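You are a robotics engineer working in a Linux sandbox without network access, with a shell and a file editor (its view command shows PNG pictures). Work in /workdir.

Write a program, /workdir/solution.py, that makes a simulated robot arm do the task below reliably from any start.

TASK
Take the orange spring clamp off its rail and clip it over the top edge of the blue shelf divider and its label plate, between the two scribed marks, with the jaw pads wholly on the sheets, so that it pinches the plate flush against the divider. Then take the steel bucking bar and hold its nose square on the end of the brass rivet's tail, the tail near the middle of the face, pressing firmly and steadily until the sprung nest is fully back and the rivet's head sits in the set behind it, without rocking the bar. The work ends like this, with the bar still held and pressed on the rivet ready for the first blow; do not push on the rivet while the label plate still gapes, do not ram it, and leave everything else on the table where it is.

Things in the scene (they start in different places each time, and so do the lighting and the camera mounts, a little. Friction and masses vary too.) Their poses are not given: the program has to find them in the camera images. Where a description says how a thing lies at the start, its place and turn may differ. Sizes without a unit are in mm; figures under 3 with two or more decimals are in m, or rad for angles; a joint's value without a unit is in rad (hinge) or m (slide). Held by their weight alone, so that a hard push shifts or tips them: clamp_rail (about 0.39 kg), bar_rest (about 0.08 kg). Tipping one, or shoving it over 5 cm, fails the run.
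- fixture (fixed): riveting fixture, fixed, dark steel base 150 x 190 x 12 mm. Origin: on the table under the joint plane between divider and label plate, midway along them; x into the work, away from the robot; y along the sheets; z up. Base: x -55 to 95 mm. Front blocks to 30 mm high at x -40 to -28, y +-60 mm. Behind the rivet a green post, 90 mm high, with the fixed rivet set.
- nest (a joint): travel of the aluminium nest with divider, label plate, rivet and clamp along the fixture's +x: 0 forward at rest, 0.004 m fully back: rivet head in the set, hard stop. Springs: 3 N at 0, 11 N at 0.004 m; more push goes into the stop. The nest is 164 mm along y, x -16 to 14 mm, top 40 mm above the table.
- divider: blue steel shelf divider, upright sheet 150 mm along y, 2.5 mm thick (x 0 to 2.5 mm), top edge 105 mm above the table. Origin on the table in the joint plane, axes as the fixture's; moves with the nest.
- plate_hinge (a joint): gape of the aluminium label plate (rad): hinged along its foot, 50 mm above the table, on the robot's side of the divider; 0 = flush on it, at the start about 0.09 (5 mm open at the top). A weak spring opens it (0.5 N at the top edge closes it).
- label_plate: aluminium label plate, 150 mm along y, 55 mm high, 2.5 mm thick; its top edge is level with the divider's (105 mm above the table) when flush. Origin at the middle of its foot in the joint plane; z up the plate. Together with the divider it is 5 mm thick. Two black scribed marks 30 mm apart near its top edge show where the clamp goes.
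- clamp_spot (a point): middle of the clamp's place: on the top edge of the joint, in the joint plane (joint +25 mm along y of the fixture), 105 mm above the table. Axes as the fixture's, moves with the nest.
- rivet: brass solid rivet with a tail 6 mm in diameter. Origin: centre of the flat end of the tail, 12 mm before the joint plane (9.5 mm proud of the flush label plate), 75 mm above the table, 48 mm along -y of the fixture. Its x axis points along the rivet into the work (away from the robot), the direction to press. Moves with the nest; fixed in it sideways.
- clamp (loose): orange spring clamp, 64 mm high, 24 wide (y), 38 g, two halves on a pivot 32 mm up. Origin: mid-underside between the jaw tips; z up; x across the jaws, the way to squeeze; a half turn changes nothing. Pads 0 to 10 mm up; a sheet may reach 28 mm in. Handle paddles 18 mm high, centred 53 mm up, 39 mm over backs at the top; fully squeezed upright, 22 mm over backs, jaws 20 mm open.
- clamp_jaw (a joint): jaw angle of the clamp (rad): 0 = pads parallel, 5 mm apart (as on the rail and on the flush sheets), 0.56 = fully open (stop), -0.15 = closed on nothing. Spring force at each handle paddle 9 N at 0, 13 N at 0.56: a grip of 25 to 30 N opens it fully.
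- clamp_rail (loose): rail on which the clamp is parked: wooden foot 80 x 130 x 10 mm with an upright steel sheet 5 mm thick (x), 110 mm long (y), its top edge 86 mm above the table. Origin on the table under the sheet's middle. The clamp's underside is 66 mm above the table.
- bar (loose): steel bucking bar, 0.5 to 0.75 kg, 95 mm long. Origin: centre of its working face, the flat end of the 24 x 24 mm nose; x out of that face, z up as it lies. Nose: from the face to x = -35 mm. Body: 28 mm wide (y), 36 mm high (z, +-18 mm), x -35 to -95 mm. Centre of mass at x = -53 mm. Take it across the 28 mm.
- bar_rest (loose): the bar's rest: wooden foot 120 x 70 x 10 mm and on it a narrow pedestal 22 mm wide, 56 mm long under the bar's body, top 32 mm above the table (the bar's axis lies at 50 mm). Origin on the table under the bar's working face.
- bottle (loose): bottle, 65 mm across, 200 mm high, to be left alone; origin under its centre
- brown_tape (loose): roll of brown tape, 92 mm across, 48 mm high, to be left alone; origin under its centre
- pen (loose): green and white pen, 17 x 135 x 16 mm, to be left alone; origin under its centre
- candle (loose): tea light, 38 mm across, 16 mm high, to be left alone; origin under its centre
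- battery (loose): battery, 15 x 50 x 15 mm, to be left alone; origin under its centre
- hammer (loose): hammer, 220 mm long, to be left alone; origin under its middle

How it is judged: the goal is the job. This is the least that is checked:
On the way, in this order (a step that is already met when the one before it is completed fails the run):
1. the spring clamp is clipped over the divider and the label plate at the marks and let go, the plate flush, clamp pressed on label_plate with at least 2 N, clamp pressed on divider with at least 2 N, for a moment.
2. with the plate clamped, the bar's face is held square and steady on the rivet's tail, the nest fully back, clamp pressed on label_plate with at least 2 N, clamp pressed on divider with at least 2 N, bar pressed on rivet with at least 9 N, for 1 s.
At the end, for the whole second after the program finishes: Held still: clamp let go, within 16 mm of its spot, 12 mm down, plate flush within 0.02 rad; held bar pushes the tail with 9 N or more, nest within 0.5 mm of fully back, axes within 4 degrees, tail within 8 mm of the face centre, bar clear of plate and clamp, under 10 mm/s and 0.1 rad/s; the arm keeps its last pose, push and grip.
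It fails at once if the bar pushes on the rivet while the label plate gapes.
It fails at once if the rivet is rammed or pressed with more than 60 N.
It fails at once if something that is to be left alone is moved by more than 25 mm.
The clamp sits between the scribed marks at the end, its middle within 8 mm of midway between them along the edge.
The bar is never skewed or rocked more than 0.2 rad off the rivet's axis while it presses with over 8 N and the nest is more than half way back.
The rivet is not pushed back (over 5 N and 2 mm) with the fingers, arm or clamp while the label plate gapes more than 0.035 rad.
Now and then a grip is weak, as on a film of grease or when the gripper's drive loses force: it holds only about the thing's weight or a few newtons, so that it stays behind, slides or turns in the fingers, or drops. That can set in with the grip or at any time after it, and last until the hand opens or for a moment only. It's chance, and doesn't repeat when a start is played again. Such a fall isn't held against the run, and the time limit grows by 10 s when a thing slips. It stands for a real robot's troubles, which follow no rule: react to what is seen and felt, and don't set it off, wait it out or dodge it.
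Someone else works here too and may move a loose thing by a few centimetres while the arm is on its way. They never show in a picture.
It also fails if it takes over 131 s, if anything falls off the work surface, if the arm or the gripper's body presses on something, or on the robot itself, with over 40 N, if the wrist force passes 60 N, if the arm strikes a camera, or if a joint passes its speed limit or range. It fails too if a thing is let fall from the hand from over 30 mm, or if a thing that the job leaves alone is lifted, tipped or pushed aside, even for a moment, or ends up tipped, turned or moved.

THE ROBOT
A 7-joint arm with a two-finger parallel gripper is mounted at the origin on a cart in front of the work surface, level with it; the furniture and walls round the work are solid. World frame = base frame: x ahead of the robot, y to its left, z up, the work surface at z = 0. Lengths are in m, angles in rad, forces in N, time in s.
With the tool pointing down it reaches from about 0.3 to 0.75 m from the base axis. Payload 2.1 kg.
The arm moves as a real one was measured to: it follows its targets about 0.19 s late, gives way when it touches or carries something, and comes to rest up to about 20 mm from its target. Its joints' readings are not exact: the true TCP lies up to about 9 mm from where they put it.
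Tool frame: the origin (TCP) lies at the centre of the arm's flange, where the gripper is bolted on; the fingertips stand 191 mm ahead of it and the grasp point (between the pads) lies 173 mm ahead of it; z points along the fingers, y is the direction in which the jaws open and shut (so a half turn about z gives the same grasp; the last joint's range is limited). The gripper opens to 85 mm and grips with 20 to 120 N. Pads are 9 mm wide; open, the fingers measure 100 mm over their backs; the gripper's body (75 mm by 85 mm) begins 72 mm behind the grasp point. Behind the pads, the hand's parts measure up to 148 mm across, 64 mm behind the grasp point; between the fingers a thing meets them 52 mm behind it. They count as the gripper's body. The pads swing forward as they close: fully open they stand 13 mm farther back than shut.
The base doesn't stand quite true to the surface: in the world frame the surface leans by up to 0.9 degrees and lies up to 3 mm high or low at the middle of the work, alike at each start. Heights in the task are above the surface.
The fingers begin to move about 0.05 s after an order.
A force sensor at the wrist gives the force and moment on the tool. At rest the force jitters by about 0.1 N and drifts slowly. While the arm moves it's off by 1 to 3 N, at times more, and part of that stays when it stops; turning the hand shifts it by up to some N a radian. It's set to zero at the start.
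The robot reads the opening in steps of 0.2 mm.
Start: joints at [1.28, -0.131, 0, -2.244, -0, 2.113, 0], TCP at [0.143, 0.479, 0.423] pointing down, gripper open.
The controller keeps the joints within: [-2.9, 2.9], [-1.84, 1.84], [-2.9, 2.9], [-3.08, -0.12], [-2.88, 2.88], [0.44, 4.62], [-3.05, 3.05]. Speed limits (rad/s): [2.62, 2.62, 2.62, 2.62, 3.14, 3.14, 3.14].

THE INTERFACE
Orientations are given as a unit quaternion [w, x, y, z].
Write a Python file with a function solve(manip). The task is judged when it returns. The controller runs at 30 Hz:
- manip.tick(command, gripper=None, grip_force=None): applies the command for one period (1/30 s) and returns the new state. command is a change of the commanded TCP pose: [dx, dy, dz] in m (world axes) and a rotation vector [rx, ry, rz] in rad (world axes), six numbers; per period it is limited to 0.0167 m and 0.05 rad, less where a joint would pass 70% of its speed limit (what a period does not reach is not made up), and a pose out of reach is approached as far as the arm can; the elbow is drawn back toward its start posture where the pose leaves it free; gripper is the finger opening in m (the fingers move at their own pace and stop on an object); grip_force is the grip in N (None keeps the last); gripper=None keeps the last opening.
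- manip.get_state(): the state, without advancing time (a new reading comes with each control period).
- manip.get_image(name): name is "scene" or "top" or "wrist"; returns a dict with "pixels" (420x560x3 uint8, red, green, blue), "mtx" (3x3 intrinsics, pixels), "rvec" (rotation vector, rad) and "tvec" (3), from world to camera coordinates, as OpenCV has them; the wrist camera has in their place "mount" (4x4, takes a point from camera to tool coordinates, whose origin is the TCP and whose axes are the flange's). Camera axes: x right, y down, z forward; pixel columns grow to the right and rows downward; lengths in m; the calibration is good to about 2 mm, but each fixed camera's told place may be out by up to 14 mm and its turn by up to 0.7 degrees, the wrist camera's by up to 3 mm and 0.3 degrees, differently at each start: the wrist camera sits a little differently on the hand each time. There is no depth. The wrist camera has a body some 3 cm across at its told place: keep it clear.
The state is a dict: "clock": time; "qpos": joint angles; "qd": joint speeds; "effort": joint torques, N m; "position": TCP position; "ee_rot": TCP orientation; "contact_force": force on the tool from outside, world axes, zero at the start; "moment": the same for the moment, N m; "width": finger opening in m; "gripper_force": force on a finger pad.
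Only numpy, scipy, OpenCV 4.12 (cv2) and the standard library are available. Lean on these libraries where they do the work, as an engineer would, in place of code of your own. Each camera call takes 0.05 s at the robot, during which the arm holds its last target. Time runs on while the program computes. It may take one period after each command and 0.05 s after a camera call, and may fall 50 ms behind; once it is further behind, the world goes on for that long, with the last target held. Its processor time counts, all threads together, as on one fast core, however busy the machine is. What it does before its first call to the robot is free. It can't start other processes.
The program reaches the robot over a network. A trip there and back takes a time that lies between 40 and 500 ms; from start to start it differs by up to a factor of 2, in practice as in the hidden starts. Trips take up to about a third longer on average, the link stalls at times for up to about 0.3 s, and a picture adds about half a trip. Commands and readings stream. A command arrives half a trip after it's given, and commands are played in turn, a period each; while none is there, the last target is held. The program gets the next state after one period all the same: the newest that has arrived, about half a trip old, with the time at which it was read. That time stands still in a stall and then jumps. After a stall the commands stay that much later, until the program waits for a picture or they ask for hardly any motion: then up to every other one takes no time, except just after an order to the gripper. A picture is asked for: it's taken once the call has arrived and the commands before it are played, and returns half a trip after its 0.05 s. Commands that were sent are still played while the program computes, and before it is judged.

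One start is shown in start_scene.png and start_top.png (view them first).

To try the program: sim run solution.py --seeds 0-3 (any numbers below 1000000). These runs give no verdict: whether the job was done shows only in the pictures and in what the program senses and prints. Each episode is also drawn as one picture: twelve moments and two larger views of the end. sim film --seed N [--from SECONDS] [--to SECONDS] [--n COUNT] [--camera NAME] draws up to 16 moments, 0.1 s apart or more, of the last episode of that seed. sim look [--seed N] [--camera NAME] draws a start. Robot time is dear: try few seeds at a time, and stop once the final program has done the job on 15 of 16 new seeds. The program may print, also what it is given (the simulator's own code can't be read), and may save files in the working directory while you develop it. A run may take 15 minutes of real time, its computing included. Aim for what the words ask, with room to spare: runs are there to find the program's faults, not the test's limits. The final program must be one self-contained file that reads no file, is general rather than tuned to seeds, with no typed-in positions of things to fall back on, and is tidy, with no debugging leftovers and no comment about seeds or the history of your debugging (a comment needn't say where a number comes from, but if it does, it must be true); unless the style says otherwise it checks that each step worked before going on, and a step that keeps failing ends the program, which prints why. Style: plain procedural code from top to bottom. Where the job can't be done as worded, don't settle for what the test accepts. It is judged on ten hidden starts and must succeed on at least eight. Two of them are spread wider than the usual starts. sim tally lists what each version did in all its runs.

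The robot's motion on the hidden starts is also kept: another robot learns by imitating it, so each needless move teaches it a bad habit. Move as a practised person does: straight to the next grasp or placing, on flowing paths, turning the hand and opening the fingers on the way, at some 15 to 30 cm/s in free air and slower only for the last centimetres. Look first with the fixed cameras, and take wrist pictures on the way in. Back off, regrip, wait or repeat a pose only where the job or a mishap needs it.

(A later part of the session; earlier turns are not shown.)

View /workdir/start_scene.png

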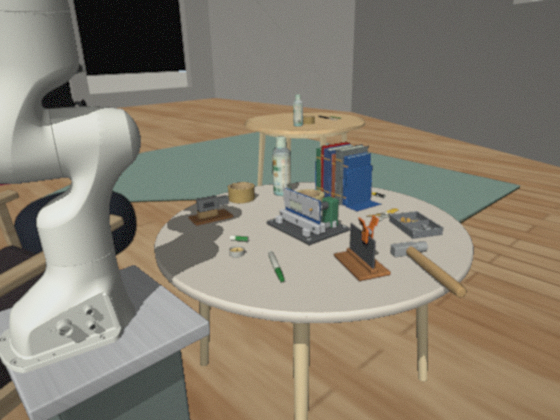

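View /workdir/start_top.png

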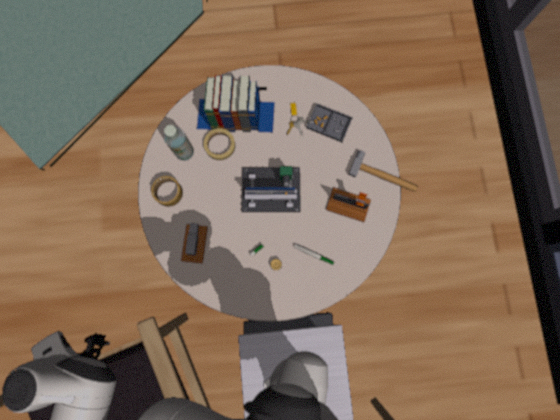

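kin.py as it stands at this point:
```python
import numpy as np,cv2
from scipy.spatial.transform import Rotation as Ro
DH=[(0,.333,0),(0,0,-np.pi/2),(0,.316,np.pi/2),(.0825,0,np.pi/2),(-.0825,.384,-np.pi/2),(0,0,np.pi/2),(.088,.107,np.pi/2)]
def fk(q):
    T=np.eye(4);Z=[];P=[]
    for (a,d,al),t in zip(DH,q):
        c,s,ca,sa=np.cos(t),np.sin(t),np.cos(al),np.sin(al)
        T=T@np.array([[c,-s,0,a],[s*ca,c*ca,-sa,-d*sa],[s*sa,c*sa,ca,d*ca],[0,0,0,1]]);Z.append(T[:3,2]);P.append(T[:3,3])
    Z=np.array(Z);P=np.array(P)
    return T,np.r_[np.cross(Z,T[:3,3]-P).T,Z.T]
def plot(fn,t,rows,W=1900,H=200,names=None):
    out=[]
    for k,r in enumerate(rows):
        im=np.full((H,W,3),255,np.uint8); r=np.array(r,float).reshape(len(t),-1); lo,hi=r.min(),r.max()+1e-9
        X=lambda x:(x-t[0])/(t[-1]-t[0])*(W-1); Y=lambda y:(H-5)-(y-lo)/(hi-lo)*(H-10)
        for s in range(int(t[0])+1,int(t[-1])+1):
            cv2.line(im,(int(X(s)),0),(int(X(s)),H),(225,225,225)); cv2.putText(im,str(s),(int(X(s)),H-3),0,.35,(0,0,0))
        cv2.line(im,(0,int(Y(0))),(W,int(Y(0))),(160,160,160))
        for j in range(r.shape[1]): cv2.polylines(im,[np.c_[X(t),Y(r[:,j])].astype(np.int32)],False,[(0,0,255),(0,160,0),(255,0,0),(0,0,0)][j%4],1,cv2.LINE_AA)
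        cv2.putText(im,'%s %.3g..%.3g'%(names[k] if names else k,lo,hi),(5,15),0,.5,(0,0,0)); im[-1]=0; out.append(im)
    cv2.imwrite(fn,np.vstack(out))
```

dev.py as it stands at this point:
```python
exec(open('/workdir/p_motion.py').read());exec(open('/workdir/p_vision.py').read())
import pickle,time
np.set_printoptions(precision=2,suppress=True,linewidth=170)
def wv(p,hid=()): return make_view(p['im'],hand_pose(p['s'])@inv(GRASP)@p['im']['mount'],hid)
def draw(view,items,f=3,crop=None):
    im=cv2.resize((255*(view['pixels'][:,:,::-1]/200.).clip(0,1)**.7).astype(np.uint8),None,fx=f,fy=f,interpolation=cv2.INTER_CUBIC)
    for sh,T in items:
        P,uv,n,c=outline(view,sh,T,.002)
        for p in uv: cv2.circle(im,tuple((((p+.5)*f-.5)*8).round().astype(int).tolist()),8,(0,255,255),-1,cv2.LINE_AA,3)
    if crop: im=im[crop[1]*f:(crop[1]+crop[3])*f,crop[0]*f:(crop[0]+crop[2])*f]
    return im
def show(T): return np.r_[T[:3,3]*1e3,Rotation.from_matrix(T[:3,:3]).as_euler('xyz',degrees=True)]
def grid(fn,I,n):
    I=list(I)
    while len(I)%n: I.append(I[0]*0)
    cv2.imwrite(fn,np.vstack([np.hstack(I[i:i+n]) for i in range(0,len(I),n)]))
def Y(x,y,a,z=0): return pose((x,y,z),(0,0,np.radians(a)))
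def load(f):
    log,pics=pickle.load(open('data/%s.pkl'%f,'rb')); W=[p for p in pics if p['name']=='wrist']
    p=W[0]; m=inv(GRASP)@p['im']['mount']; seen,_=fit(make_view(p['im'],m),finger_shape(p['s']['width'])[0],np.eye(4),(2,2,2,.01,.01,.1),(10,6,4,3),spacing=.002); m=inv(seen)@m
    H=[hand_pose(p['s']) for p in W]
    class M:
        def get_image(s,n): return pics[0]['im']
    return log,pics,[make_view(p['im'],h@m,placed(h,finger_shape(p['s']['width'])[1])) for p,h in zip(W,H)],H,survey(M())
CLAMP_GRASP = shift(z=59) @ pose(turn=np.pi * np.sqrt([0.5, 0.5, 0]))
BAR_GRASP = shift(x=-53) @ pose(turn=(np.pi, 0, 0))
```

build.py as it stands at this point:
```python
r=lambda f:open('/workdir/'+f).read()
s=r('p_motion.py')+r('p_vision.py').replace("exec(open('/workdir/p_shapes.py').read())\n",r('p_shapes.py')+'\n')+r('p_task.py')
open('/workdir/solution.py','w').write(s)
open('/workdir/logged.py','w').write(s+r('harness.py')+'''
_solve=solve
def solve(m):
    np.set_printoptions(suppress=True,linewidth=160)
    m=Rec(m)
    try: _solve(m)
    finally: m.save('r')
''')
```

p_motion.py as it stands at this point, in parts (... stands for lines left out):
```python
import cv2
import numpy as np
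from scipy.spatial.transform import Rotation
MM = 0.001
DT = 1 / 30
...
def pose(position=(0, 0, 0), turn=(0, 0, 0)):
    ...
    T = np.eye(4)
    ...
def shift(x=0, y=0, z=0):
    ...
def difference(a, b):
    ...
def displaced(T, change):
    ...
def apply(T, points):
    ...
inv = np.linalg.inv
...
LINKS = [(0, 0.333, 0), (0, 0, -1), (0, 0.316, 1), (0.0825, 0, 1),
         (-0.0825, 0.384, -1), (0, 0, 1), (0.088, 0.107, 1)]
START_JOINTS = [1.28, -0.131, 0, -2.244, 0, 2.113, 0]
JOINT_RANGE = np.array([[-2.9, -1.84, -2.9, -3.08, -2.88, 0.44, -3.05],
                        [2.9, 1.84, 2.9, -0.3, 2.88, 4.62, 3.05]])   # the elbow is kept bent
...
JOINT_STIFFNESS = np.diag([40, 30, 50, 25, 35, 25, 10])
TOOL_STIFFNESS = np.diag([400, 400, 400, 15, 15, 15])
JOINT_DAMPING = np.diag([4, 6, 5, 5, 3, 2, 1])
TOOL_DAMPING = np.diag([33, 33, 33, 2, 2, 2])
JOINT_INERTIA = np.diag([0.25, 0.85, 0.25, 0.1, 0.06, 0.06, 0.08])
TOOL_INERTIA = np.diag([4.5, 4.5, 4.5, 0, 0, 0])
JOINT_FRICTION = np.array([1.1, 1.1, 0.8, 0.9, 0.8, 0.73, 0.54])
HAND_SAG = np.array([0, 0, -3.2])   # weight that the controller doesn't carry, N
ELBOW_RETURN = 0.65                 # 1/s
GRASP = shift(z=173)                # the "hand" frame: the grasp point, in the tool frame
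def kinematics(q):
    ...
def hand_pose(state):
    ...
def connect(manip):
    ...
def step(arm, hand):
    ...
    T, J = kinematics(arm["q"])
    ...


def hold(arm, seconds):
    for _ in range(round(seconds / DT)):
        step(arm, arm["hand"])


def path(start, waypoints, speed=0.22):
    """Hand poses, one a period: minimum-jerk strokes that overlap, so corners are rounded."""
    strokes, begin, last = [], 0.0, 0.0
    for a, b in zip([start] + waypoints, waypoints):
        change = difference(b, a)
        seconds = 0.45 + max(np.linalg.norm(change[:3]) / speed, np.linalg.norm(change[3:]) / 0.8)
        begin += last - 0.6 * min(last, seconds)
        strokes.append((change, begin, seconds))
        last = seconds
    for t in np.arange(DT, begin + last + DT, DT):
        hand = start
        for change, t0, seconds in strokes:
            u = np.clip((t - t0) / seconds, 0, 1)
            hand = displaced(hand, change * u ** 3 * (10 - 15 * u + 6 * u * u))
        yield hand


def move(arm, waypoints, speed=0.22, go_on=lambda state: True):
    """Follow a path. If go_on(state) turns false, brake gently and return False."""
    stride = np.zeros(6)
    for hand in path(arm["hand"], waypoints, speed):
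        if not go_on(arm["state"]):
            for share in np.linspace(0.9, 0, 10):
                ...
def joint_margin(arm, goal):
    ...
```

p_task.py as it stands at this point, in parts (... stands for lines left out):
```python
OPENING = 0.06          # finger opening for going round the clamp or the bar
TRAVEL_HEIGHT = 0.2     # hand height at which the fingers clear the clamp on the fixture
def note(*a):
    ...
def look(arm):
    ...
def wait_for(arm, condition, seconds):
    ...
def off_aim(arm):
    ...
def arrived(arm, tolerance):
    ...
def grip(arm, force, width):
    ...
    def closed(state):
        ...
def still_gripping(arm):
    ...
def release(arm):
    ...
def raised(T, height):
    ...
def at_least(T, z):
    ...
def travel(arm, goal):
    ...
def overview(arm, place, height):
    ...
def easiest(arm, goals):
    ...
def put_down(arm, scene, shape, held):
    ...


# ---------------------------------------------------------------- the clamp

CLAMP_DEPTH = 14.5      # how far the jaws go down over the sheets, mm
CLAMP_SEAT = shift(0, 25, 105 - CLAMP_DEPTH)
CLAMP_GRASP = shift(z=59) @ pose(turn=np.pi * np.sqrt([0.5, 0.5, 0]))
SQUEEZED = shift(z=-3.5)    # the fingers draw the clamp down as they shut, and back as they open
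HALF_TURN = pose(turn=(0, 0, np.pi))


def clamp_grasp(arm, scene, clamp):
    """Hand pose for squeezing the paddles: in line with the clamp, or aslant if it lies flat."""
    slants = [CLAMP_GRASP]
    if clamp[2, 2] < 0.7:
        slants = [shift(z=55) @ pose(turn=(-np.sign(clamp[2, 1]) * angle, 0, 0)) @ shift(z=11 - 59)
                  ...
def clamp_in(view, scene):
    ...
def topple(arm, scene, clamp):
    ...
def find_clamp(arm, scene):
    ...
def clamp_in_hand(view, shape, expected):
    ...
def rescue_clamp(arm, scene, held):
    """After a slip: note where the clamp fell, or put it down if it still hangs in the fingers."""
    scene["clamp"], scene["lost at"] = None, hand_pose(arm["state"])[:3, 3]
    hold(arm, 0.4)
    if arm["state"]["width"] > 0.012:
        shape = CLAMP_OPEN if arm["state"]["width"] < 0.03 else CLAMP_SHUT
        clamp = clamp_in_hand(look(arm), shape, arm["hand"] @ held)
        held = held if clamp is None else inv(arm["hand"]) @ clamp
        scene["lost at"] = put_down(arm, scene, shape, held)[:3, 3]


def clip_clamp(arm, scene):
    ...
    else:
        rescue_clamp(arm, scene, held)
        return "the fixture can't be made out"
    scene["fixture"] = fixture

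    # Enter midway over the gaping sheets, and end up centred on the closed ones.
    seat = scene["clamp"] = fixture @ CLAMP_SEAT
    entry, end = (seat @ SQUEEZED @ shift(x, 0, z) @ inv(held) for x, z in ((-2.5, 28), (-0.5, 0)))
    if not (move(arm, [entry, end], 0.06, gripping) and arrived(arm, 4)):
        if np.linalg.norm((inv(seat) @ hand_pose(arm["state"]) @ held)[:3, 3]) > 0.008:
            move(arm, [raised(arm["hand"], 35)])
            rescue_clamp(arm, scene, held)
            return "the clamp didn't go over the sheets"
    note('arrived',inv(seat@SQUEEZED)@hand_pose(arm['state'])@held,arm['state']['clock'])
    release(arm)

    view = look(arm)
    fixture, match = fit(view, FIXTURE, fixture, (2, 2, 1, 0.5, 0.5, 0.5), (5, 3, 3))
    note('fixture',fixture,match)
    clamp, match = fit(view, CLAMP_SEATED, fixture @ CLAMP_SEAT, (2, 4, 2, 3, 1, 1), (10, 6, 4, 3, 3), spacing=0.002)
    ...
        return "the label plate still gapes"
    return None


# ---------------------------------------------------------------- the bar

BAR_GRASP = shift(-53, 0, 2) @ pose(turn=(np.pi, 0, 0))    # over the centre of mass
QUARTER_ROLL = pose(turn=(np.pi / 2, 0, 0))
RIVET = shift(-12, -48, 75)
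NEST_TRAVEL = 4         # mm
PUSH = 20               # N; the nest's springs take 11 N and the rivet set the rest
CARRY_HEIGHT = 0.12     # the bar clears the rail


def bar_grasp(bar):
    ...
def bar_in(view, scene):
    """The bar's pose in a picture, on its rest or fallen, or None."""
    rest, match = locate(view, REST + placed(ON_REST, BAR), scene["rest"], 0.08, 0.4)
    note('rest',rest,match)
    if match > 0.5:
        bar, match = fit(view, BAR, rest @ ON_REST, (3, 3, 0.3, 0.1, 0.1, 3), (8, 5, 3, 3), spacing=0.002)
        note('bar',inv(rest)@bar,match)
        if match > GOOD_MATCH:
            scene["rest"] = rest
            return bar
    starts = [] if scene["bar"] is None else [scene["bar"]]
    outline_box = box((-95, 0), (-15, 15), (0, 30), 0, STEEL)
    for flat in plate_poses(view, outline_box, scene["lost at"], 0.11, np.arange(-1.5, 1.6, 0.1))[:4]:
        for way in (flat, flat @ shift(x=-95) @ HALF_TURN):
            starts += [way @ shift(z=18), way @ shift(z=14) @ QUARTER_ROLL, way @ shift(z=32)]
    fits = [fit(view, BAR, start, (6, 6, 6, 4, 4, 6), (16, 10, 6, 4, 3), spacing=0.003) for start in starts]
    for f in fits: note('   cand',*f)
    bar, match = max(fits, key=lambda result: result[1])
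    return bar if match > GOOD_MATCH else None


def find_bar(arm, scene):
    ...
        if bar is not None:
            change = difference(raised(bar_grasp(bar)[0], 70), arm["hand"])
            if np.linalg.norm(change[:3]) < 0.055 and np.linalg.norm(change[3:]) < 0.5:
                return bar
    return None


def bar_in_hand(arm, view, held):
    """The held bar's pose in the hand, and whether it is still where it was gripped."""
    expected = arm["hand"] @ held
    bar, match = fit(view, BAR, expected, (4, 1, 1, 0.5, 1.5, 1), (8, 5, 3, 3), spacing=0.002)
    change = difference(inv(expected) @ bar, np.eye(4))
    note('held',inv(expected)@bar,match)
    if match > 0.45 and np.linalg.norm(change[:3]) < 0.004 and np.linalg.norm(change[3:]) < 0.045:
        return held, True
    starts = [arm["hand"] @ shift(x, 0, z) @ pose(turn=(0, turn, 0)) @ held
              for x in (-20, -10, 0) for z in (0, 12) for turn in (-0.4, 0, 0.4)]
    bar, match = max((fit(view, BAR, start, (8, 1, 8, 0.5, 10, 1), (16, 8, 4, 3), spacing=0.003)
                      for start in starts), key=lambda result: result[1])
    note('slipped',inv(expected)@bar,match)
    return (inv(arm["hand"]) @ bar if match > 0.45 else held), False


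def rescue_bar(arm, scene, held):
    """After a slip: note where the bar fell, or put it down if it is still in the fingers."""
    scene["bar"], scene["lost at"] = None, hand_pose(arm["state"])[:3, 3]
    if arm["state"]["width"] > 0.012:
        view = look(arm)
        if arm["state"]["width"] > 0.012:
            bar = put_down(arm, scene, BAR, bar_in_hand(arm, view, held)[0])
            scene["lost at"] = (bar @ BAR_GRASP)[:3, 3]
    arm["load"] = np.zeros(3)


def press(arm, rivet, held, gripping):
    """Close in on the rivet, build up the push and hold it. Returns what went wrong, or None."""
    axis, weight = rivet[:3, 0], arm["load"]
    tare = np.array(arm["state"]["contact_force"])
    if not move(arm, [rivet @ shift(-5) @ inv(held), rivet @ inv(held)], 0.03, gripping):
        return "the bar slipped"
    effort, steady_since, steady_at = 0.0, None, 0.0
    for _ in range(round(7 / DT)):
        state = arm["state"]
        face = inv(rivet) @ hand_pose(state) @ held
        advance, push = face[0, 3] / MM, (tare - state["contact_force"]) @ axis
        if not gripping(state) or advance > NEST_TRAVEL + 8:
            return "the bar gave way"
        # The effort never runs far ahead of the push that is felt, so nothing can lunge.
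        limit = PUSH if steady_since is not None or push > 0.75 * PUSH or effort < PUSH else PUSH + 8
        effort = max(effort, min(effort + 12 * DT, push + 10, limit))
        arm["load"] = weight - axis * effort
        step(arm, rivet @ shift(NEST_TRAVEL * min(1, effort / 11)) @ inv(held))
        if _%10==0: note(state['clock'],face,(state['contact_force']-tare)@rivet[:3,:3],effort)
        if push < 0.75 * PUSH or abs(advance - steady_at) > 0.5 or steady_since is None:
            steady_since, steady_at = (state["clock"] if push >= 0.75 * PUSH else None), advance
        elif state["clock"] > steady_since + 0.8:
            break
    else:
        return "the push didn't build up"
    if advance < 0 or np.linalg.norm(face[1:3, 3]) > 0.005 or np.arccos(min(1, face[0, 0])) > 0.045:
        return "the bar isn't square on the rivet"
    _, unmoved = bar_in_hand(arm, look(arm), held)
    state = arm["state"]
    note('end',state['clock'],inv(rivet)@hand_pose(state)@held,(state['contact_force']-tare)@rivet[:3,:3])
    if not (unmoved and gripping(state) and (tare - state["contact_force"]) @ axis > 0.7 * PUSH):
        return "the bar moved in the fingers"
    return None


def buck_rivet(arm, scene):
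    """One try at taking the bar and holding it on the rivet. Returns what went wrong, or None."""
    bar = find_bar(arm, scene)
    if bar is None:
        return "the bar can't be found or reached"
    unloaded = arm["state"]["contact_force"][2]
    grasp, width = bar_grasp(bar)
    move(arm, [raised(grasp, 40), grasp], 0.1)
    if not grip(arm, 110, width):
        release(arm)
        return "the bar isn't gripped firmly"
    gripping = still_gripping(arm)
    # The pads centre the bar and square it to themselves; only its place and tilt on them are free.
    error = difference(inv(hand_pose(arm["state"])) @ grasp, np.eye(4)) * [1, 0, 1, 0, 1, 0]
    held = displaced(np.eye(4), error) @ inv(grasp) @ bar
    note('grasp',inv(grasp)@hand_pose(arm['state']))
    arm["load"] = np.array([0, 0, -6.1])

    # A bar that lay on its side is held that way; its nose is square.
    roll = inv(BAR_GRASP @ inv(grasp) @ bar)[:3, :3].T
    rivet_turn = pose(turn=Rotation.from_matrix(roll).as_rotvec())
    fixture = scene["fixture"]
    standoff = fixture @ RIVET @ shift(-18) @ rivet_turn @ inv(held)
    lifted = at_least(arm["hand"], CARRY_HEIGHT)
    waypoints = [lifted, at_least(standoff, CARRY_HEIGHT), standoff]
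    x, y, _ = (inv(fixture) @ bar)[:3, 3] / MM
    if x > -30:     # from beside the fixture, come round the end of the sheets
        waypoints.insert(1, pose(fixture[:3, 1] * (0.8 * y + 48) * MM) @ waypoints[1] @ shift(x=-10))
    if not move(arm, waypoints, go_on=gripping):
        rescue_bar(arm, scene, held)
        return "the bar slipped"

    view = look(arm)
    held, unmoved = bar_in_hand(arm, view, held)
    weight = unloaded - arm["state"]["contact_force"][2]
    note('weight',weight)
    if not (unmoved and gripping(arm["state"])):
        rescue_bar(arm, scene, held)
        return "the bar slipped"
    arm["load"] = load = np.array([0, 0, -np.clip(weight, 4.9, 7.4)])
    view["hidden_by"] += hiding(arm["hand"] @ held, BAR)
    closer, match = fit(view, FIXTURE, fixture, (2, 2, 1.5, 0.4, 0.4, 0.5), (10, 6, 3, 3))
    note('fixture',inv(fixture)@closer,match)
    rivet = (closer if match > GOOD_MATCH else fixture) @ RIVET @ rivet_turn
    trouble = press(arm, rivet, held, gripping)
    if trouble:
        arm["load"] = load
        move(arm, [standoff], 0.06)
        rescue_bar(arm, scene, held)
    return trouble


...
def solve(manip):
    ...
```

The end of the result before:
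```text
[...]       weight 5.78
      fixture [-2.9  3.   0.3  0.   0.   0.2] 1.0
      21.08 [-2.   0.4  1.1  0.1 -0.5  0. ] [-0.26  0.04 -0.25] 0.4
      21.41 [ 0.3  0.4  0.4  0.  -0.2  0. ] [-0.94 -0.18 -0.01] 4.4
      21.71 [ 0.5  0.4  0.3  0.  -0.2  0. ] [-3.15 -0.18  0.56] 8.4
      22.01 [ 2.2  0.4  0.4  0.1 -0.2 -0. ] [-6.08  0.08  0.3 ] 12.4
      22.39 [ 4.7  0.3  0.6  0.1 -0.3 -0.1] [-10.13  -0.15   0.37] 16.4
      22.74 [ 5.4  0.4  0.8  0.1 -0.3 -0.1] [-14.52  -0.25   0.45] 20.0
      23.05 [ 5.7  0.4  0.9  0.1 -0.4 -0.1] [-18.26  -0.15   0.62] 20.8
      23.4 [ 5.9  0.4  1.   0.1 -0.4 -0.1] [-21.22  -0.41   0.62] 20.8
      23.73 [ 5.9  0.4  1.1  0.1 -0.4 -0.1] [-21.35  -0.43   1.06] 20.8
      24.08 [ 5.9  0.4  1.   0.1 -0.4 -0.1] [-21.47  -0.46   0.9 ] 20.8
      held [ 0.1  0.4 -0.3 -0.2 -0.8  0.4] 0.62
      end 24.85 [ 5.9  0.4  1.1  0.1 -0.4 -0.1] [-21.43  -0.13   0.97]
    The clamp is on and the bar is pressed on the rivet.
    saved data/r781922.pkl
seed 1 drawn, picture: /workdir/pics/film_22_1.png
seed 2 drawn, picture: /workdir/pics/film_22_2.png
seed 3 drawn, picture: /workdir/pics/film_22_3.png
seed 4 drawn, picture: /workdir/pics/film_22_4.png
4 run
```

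```bash
cd /workdir; cat > t14.py <<'E'
exec(open('dev.py').read());import sys
from kin import plot
for f in sys.argv[1:]:
    log,pics=pickle.load(open('data/%s.pkl'%f,'rb'))
    i=pics[-2]['i']; a=[l['s'] for l in log[i:i+8]]; b=[l['s'] for l in log[-6:]]
    F,M=[np.mean([s[k] for s in b],0)-np.mean([s[k] for s in a],0) for k in('contact_force','moment')]
    R=hand_pose(b[-1])[:3,:3];F=R.T@F;M=R.T@M; x=.051
    print(f,F,M,'contact y,z in tool (mm)',(x*F[1]-M[2])/F[0]*1e3,(M[1]+x*F[2])/F[0]*1e3-173)
S=[l['s'] for l in log];t=np.array([s['clock'] for s in S]);P=np.array([hand_pose(s)[:3,3] for s in S])
plot('a.png',t,[P,[np.linalg.norm(kinematics(s['qpos'])[1][:3]@s['qd']) for s in S],[kinematics(s['qpos'])[1][3:]@s['qd'] for s in S],[s['contact_force'] for s in S],[(s['width']*1e3,s['gripper_force']) for s in S],[np.clip(difference(l['target']@GRASP,l['hand'])[:3]*1e3,-60,60) for l in log]],names=['pos','speed','omega','F','w','give'])
E
python3 t14.py r84931 r569979 r704162 r781922
```

View /workdir/a.png

```text
r84931 [-19.5   -0.76  -0.76] [ 0.13 -5.53 -0.08] contact y,z in tool (mm) -1.9709622455923739 112.61891328492817
r569979 [-20.55  -0.    -0.9 ] [ 0.04 -5.77 -0.02] contact y,z in tool (mm) -0.9674737324630147 109.84653619150055
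r704162 [-20.94  -0.44  -0.57] [ 0.09 -5.89 -0.06] contact y,z in tool (mm) -1.6970932464913244 109.59534924272549
r781922 [-21.55   0.29  -1.26] [-0.08 -6.    0.03] contact y,z in tool (mm) 0.5472388007046225 108.44996529380512
```

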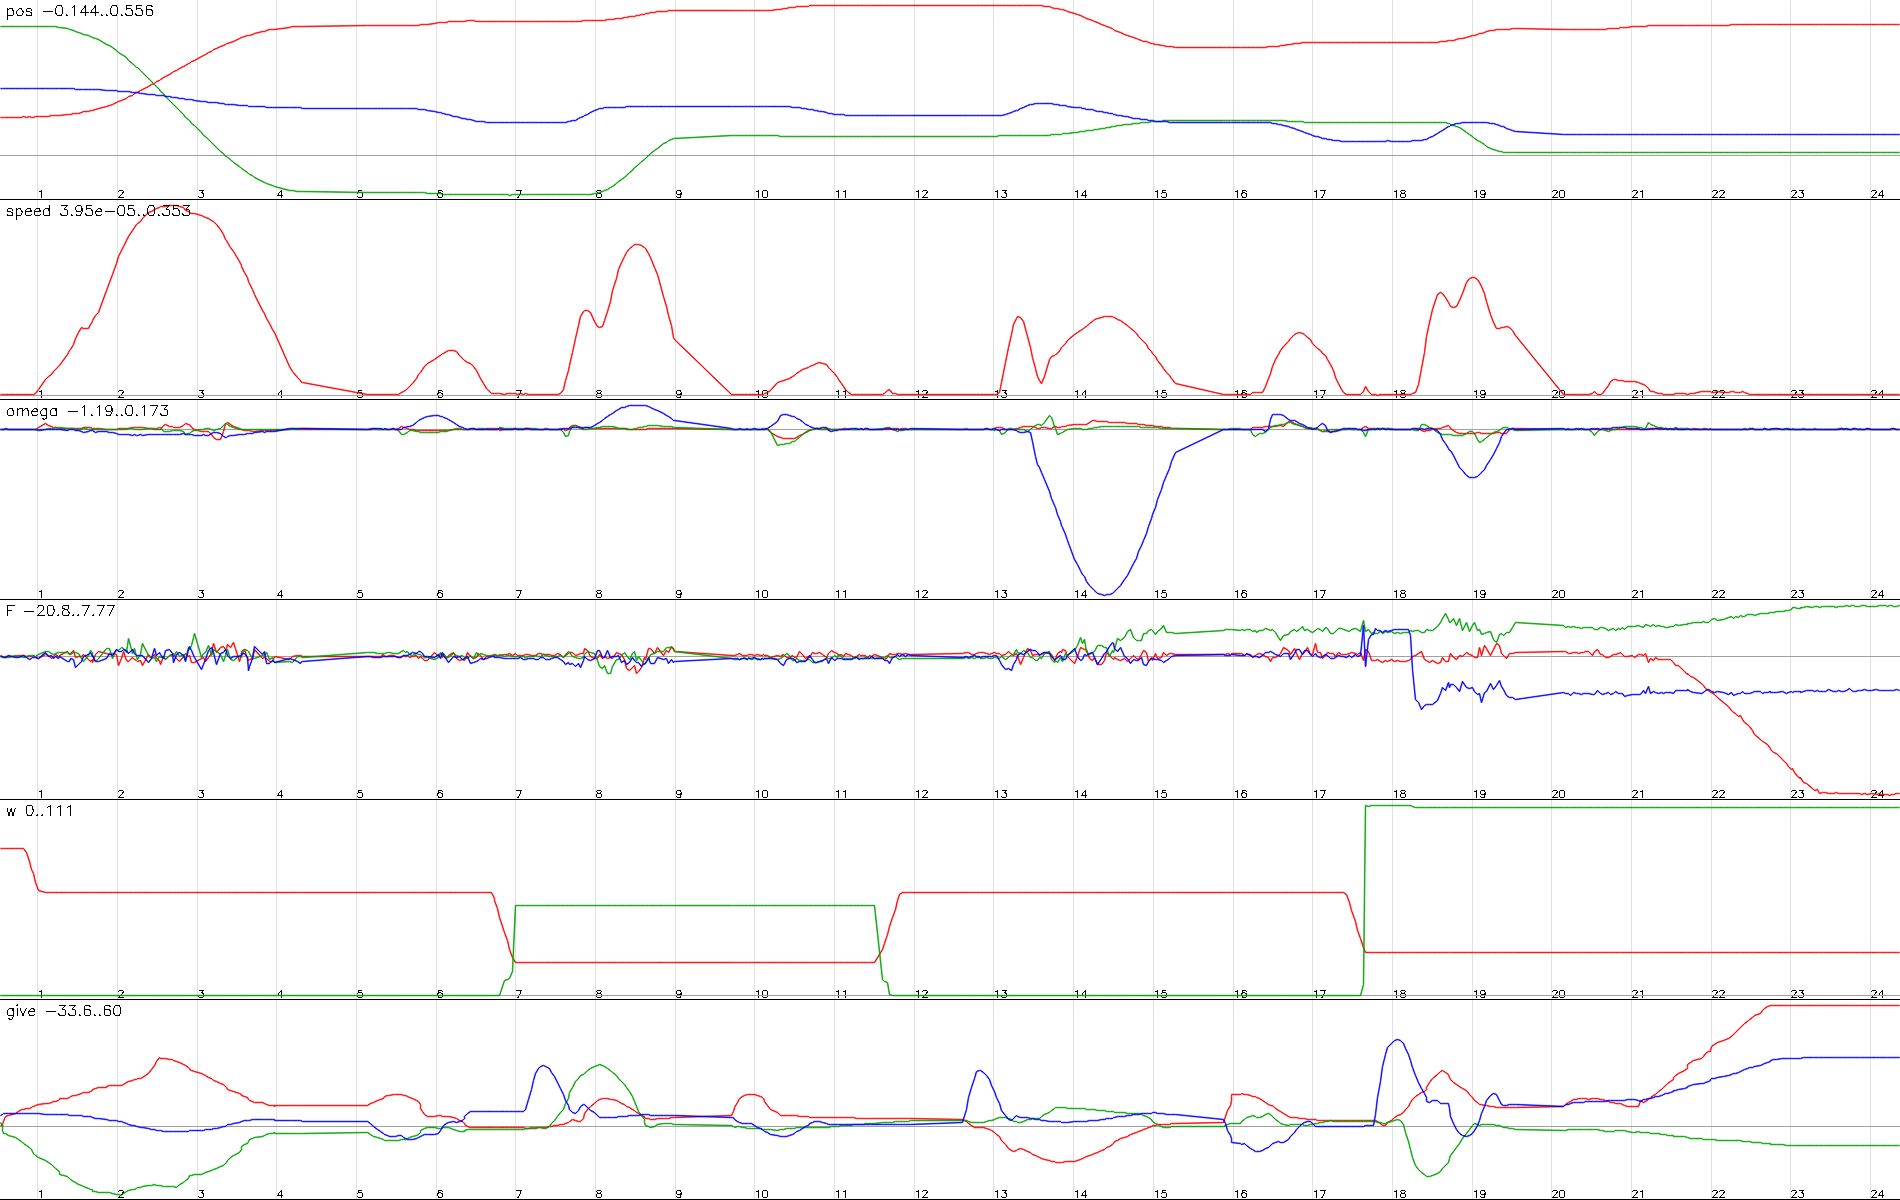

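```bash
cd /workdir; python3 - <<'E'
s=open('p_motion.py').read()
s=s.replace("speed=0.22","speed=0.19")
open('p_motion.py','w').write(s)
s=open('p_task.py').read()
s=s.replace('''SQUEEZED = shift(z=-3.5)    # the fingers draw the clamp down as they shut, and back as they open
''','''SQUEEZED = shift(z=-3.5)    # the fingers draw the clamp down as they shut
SPRUNG_BACK = shift(z=2.2)  # and it rises again as they open
''')
s=s.replace("seat @ SQUEEZED @ shift(x, 0, z) @ inv(held)","seat @ shift(x, 0, z) @ inv(held @ SPRUNG_BACK)").replace("inv(seat@SQUEEZED)@hand_pose(arm['state'])@held","inv(seat)@hand_pose(arm['state'])@held@SPRUNG_BACK")
s=s.replace('''        bar, match = fit(view, BAR, rest @ ON_REST, (3, 3''','''        # The fixture, being tall, shows the table's lean better than the rest does.
        level = rest @ ON_REST
        level = displaced(level, np.r_[0, 0, 0, np.cross(level[:3, 2], scene["fixture"][:3, 2])])
        bar, match = fit(view, BAR, level, (3, 3''')
a=s.index('def bar_in_hand');b=s.index('def rescue_bar')
s=s[:a]+'''def slipped_bar(arm, view, held):
    """The bar's new pose in the hand if the picture shows that it has moved there, else None."""
    expected = arm["hand"] @ held
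    bar, match = fit(view, BAR, expected, (4, 1, 1, 0.5, 1.5, 1), (8, 5, 3, 3), spacing=0.002)
    note('held',inv(expected)@bar,match)
    if match < 0.5:
        starts = [arm["hand"] @ shift(x, 0, z) @ pose(turn=(0, turn, 0)) @ held
                  for x in (-20, -10, 0) for z in (0, 12) for turn in (-0.4, 0, 0.4)]
        other, better = max((fit(view, BAR, start, (8, 1, 8, 0.5, 10, 1), (16, 8, 4, 3), spacing=0.003)
                             for start in starts), key=lambda result: result[1])
        note('slipped',inv(expected)@other,better)
        if better > match + 0.15:
            bar = other
    change = difference(bar, expected)
    if np.linalg.norm(change[:3]) < 0.0045 and np.linalg.norm(change[3:]) < 0.045:
        return None
    return inv(arm["hand"]) @ bar


'''+s[b:]
s=s.replace('''        if arm["state"]["width"] > 0.012:
            bar = put_down(arm, scene, BAR, bar_in_hand(arm, view, held)[0])
''','''        if arm["state"]["width"] > 0.012:
            slipped = slipped_bar(arm, view, held)
            bar = put_down(arm, scene, BAR, held if slipped is None else slipped)
''')
s=s.replace("_, unmoved = bar_in_hand(arm, look(arm), held)","unmoved = slipped_bar(arm, look(arm), held) is None")
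s=s.replace("    held, unmoved = bar_in_hand(arm, view, held)\n","").replace('''    if not (unmoved and gripping(arm["state"])):
        rescue''','''    if not gripping(arm["state"]) or slipped_bar(arm, view, held) is not None:
        rescue''')
a=s.index("    # A bar that lay on its side is held");b=s.index("    lifted = at_least")
s=s[:a]+'''    fixture = scene["fixture"]
    roll = BAR_GRASP @ inv(grasp) @ bar     # a bar that lay on its side stays so: its nose is square
    roll[:3, 3] = 0
    standoff = fixture @ RIVET @ shift(-18) @ roll @ inv(held)
'''+s[b:]
s=s.replace("@ RIVET @ rivet_turn","@ RIVET @ roll").replace("QUARTER_ROLL = pose(turn=(np.pi / 2, 0, 0))","QUARTER_ROLL = pose(turn=(np.pi / 2, 0, 0))")
open('p_task.py','w').write(s)
E
cat > mkf.py <<'E'
import sys
# usage: mkf.py name force delay opening duration
name,force,delay,op,dur=sys.argv[1:6]
s=open('logged.py').read()+f'''
_t=Rec.tick
def tick(s,c,g=None,f=None):
    if not hasattr(s,'n'): s.n=None; s.over=False
    if s.n is None and f=={force} and g==0: s.n=0
    if s.n is not None and not s.over:
        s.n+=1
        if g>0.01 or s.n>({delay}+{dur})*30: s.over=True
        elif s.n>{delay}*30: g={op}
    return _t(s,c,g,f)
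Rec.tick=tick
'''
open(name,'w').write(s)
E
python3 build.py
cat logged.py > fv.py; cat >> fv.py <<'E'
def buck_rivet(arm,scene):
    F=scene['fixture']; move(arm,[raised(arm['hand'],60),F@shift(-75,25,165)@pose(turn=(np.pi,0,0))@pose(turn=(0,.65,0))]); hold(arm,.5); v=look(arm)
    F,q=fit(v,FIXTURE,F,(4,4,4,1,1,1),(12,8,5,3,3)); note(F,q)
    pickle.dump((v,F),open('data/front.pkl','wb'))
E
python3 mkf.py f1.py 50 1.9 0.05 0.4; python3 mkf.py f2.py 110 1.9 0.04 0.3
sim run fv.py --seeds 5; sim run f1.py --seeds 6; sim run f2.py --seeds 7
cat > t15.py <<'E'
exec(open('dev.py').read());v,F=pickle.load(open('data/front.pkl','rb'))
T,q=fit(v,CLAMP_SEATED,F@shift(1,25,90),(.5,4,4,3,1,1),(8,5,3,3),spacing=.002);print(show(inv(F)@T),q)
H=v['K']@(inv(v['camera'])@F@shift(-1,60,125)@pose(turn=(0,0,-np.pi/2))@pose(turn=(-np.pi/2,0,0)))[:3][:,[0,1,3]]@np.diag([1e-4,1e-4,1])
a=(255*(cv2.warpPerspective(v['pixels'],H,(700,840),flags=cv2.INTER_CUBIC|cv2.WARP_INVERSE_MAP)[:,:,::-1]/200).clip(0,1)**.7).astype(np.uint8)
for k in range(0,900,100): cv2.line(a,(0,k),(60,k),(0,0,255))
cv2.imwrite('a.png',np.hstack([a,draw(v,[(FIXTURE,F),(CLAMP_SEATED,T)],2)]))
E
python3 t15.py
```

View /workdir/a.png

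```text
seed 5: ran (17.1 s, 0.36 s of it while the program computed)
  peaks (forces smoothed over 0.04 s; joint_speed as a share of its limit): {'wrist_N': 1.42, 'joint_speed': 0.72}
  printed:
      mount [-3.5 -0.2  1.4  0.   0.   0. ] 1.0
      rail [562.9 201.7   3.1  -0.    1.1 176.9] 0.88
      clamp [ -0.2 -20.   65.8   0.1   0.    0. ] 0.99
      found [562.8 221.7  68.9   0.    1.2 176.9]
      grip 1.0 19.18 52.13 1.0 6.14
      grasp [ 0.4  0.7  0.6 -0.2  0.1  0.1]
      held [-0.9  0.5 -0.2  0.7  1.2 -0.1] 1.0
      fixture [650.9 -10.9   3.2  -0.4  -0.9  -4.5] 0.95
      arrived [ 0.1 -0.1 -0.5 -0.  -0.1 -0.1] 10.23
      fixture [651.  -10.    3.1  -0.3  -0.9  -4.5] 0.77
      placed [ 1.   0.3 -0.2 -0.2  0.7 -0. ] 0.95
      brass 1.0 0.71 10.5
      [649.6  -6.2   2.3  -0.4  -0.9  -4.4] 0.8
    The clamp is on and the bar is pressed on the rivet.
    saved data/r308818.pkl
seed 5 drawn, picture: /workdir/pics/film_23_5.png
1 run
seed 6: stopped at 26.96 s: the arm or the gripper's body pressed on something with over 40 N (gripper body/arm wrist3 on books_c11) (26.96 s, 0.88 s of it while the program computed)
  peaks (forces smoothed over 0.04 s; joint_speed as a share of its limit): {'wrist_N': 45.5, 'joint_speed': 0.51}
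  printed:
      mount [-1.3 -0.4 -1.9 -0.   0.  -0. ] 1.0
      rail [ 465.2  309.4    4.2   -0.1    1.2 -179.6] 0.87
      clamp [ -0.  -16.3  65.7  -0.3   0.    0. ] 1.0
      found [ 463.7  325.6   69.9   -0.4    1.3 -179.6]
      grip 1.0 19.18 52.65 1.03 5.68
      grasp [ 0.7  0.7  0.4 -0.2  0.2  0.1]
    Trouble clipping the clamp: the clamp slipped.
      rail [ 462.2  304.3    2.9    0.2    0.7 -179.6] 0.99
      clamp [-0.2 39.  66.   0.  -0.1 -0. ] 0.04
         cand [559.8 162.3  23.6 180.   76.9 150. ] [563.9 160.2  18.9 162.1  69.7 134.3] 0.66 0.48
         cand [623.8 125.3  23.6 180.   76.9 -30. ] [623.8 127.8  24.2 157.2  72.4 -47.8] 0.25 0.16
         cand [586.9 139.2   0.    0.    0.  150. ] [590.1 142.5   8.6 -10.1   3.2 144.2] 0.48 0.33
         cand [586.9 139.2  -0.    0.    0.  -30. ] [590.1 142.5   8.6  10.1  -3.2 -35.8] 0.48 0.33
         cand [565.6 169.9  23.6 180.   76.9 135. ] [564.2 160.6  17.6 162.2  70.  134.2] 0.65 0.47
         cand [627.5 134.2  23.6 180.   76.9 -15. ] [ 622.9  128.3   23.5 -130.2   74.1   23.3] 0.25 0.17
      found [563.9 160.2  18.9 162.1  69.7 134.3]
      rail [ 458.7  303.4   -2.5    0.     0.2 -179.5] 1.0
      clamp [  0. -50.  66.  -0.   0.   0.] 0.0
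         cand [ 566.5  155.9   23.6 -180.    76.9 -150. ] [ 568.4  162.7   21.5 -138.3   84.7 -118.2] 0.66 0.48
         cand [ 562.8  164.8   23.6 -180.    76.9 -165. ] [568.4 163.5  23.2 144.8  68.2 159.2] 0.67 0.49
         cand [634.2 184.   23.6 180.   76.9  15. ] [ 626.8  176.1   21.2 -146.8   54.2   39. ] 0.57 0.45
         cand [635.5 174.4  23.6 180.   76.9  -0. ] [ 627.3  175.4   24.4 -152.4   54.2   33.5] 0.57 0.44
         cand [630.5 192.9  23.6 180.   76.9  30. ] [ 630.3  193.5   24.3 -151.6   70.5   55.5] 0.37 0.23
         cand [561.5 174.4  23.6 180.   76.9 180. ] [568.7 163.9  22.  116.1  76.3 129.2] 0.63 0.47
      found [568.4 163.5  23.2 144.8  68.2 159.2]
      rail [ 463.8  299.6    0.8    0.5    1.3 -179.8] 1.0
      clamp [-0.6 47.9 65.9 -0.2 -0.2 -0. ] 0.05
         cand [839.5 155.5  23.6 180.   76.9 180. ] [ 835.1  153.4   17.3 -174.8   69.3 -172.4] 0.55 0.31
         cand [913.5 155.5  23.6 180.   76.9  -0. ] [ 906.7  156.8   19.1 -179.1   75.     2. ] 0.68 0.43
         cand [857.8 154.4  -0.    0.    0.    0. ] [851.2 154.   -8.1   0.8   0.5   2.2] 0.51 0.3
         cand [857.8 154.4  -0.    0.    0.  180. ] [ 851.2  154.1   -8.    -1.    -0.6 -177.6] 0.52 0.31
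         cand [857.8 154.4  -0.    0.    0.   15. ] [851.8 154.4  -7.5   2.1   0.4   5.8] 0.54 0.32
         cand [ 857.8  154.4   -0.     0.     0.  -165. ] [ 851.8  154.4   -7.5   -2.1   -0.4 -174.2] 0.53 0.32
      found [ 906.7  156.8   19.1 -179.1   75.     2. ]
    saved data/r399209.pkl
seed 6 drawn, picture: /workdir/pics/film_24_6.png
1 run
seed 7: ran (37.79 s, 0.88 s of it while the program computed)
  peaks (forces smoothed over 0.04 s; joint_speed as a share of its limit): {'wrist_N': 21.24, 'joint_speed': 0.49}
  printed:
      mount [-1.2  1.3 -0.5  0.   0.  -0. ] 1.0
      rail [ 493.5 -291.4   -1.1    0.3    0.5  170.8] 0.92
      clamp [-0.  -0.1 65.9  0.2  0.   0. ] 0.99
      found [ 493.  -290.9   64.8    0.5    0.5  170.8]
      grip 1.0 19.18 52.03 1.38 8.23
      grasp [-0.2  0.1  1.4 -0.   0.   0.1]
      held [-0.2  0.4 -0.2  0.8  0.  -0.3] 0.96
      fixture [582.7 -32.8   2.2  -0.2  -0.9  -5.7] 0.96
      arrived [ 0.2  0.4 -0.7  0.1 -0.1 -0.1] 12.86
      fixture [582.6 -31.9   2.1  -0.1  -0.9  -5.6] 0.8
      placed [ 1.1  1.  -0.3 -0.3  0.9 -0. ] 1.0
      brass 1.0 0.75 10.0
      rest [523.3 323.4   4.5  -0.6   0.1  -8. ] 0.87
      bar [ 1.3 -0.5 49.9  0.6 -0.9 -0.7] 0.95
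      found [524.7 323.3  54.4  -0.   -0.9  -8.6]
      grip 1.0 24.76 111.18 2.56 19.77
      grasp [ 2.  -1.2 -1.1  0.2  0.5  0. ]
    Trouble bucking the rivet: the bar slipped.
      rest [519.7 321.9   2.7  -0.5   0.4  -7. ] 0.78
      bar [ 0.4  0.5 50.   0.5 -1.3 -0.3] 0.51
         cand [478.   92.9  21.2   3.8   2.5  -0.2] 0.16
         cand [478.7  85.2  16.6  90.4  -2.   -3.5] 0.19
         cand [479.2  89.8  36.3   4.   -0.6  -4.9] 0.2
         cand [ 383.8   87.2   21.9   -2.4   -0.8 -172. ] 0.08
         cand [384.4  86.6  15.8  89.5   3.6 174.6] 0.16
         cand [ 383.2   91.2   34.    -1.9   -0.7 -172.8] 0.07
         cand [557.9 183.4  15.8   2.    0.7   7.2] 0.54
         cand [556.7 182.4  18.   89.7   0.6   3.7] 0.92
         cand [551.3 185.1  40.5   9.6   4.5   5. ] 0.48
         cand [ 462.9  169.4   17.8    3.6   -2.5 -173.5] 0.45
         cand [ 463.2  169.9   17.    90.1   -1.2 -168.6] 0.43
         cand [ 458.   171.2   35.9   -5.5   -0.2 -168.7] 0.29
         cand [544.6  99.9  18.    0.    0.   85.9] 0.0
         cand [544.6  99.9  14.   90.    0.   85.9] 0.0
         cand [545.4  89.3  30.   -1.7  -3.   92. ] 0.0
         cand [547.8  -5.2  18.8   1.1   2.2 -87. ] 0.0
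         cand [537.8   5.2  14.   90.    0.  -94.1] 0.03
         cand [539.1  -3.9  33.6   0.6   1.1 -90.9] 0.0
         cand [627.9 261.3  18.    0.    0.   28.6] 0.0
         cand [628.3 264.6  14.6  90.2   0.9  26.4] 0.0
         cand [627.9 261.3  32.    0.    0.   28.6] 0.0
         cand [ 544.5  215.8   18.     0.     0.  -151.4] 0.0
         cand [ 544.5  215.8   14.    90.     0.  -151.4] 0.0
         cand [ 544.5  215.8   32.     0.     0.  -151.4] 0.0
      found [556.7 182.4  18.   89.7   0.6   3.7]
      rest [519.4 322.3   2.3  -0.   -0.2  -7.1] 0.79
      bar [-0.   0.4 50.  -0.  -0.7 -0.1] 0.14
         cand [556.7 182.5  17.1  89.8  -0.    3.7] 0.99
         cand [557.1 183.3  16.1   2.1   0.2   7. ] 0.5
         cand [556.7 182.5  17.   89.9   0.1   3.7] 0.99
         cand [556.6 183.2  18.    2.2  -2.    6.9] 0.52
         cand [ 463.1  169.6   17.4    3.3   -3.9 -173.6] 0.45
         cand [ 462.8  169.9   17.5   90.2   -1.5 -168.6] 0.36
         cand [ 462.5  170.5   28.7    4.4  -10.4 -174.3] 0.54
         cand [582.   55.4  18.8   0.1   1.1 -10.6] 0.08
         cand [576.5  53.4  12.5  90.8  -0.7 -14. ] 0.06
         cand [586.   54.   35.3  -0.1   1.  -13.1] 0.07
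         cand [489.9  80.1  19.3   0.5   0.3 160.2] 0.05
         cand [491.9  86.6  13.4  90.   -0.8 163.7] 0.04
         cand [488.9  80.8  32.8   0.1  -0.  162.7] 0.06
         cand [585.2 236.6  18.    0.    0.  -85.9] 0.0
         cand [585.2 236.6  14.   90.    0.  -85.9] 0.0
         cand [585.2 236.6  32.    0.    0.  -85.9] 0.0
         cand [578.5 331.4  18.    0.    0.   94.1] 0.0
         cand [578.5 331.4  14.   90.    0.   94.1] 0.0
         cand [578.5 331.4  32.    0.    0.   94.1] 0.0
         cand [443.5  69.3  18.5  -0.6   0.6   3.9] 0.1
         cand [443.4  66.9  15.7  89.8   0.4   0.5] 0.05
         cand [443.1  74.3  30.2  -0.7   0.6   4.4] 0.05
         cand [348.4  71.3  17.9  -0.1   1.2 173.4] 0.19
         cand [348.3  69.   14.8  90.1   0.8 179. ] 0.0
         cand [348.5  72.6  31.4  -0.1   0.5 177. ] 0.1
      found [556.7 182.5  17.1  89.8  -0.    3.7]
      grip 1.0 31.86 111.61 4.36 28.52
      grasp [ 3.9 -0.6 -1.9 -0.   0.8 -0. ]
      weight 6.1
      held [ 0.3 -0.1  0.5  0.1 -0.5  0.6] 0.58
      fixture [-2.   2.4 -0.3 -0.1 -0.   0.2] 0.95
      32.76 [-2.4  0.5 -0.3  0.   0.   0.4] [ 0.   -0.24  0.31] 0.4
      33.12 [-0.4 -0.3 -0.5  0.1  0.   0.1] [-1.    0.06  0.14] 4.4
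      33.44 [ 0.1 -0.2 -0.4  0.1  0.   0. ] [-3.16 -0.2   0.  ] 8.4
      33.73 [ 2.  -0.1 -0.4  0.   0.   0.1] [-6.7   0.26  0.16] 12.4
      34.11 [ 4.4  0.1 -0.3 -0.   0.   0.2] [-10.81   0.53  -0.14] 16.4
      34.45 [ 4.8  0.3 -0.2 -0.   0.   0.2] [-14.47   0.08   0.05] 20.0
      34.78 [ 5.1  0.4 -0.2 -0.1  0.   0.3] [-18.22   0.1   -0.27] 20.4
      35.12 [ 5.3  0.6 -0.2 -0.1  0.   0.3] [-20.    -0.06  -0.09] 20.4
      held [ 0.2 -0.4  0.3  0.  -0.4  0.5] 0.47
      slipped [ 0.1 -0.3  0.7 -0.  -0.7  0.4] 0.47
      end 36.14 [ 5.3  0.5 -0.2 -0.1  0.   0.3] [-20.56   0.56  -0.07]
    The clamp is on and the bar is pressed on the rivet.
    saved data/r446269.pkl
seed 7 drawn, picture: /workdir/pics/film_25_7.png
1 run
[ 1.24 24.79 90.43 -0.79  0.47  0.17] 0.9454545454545454
```

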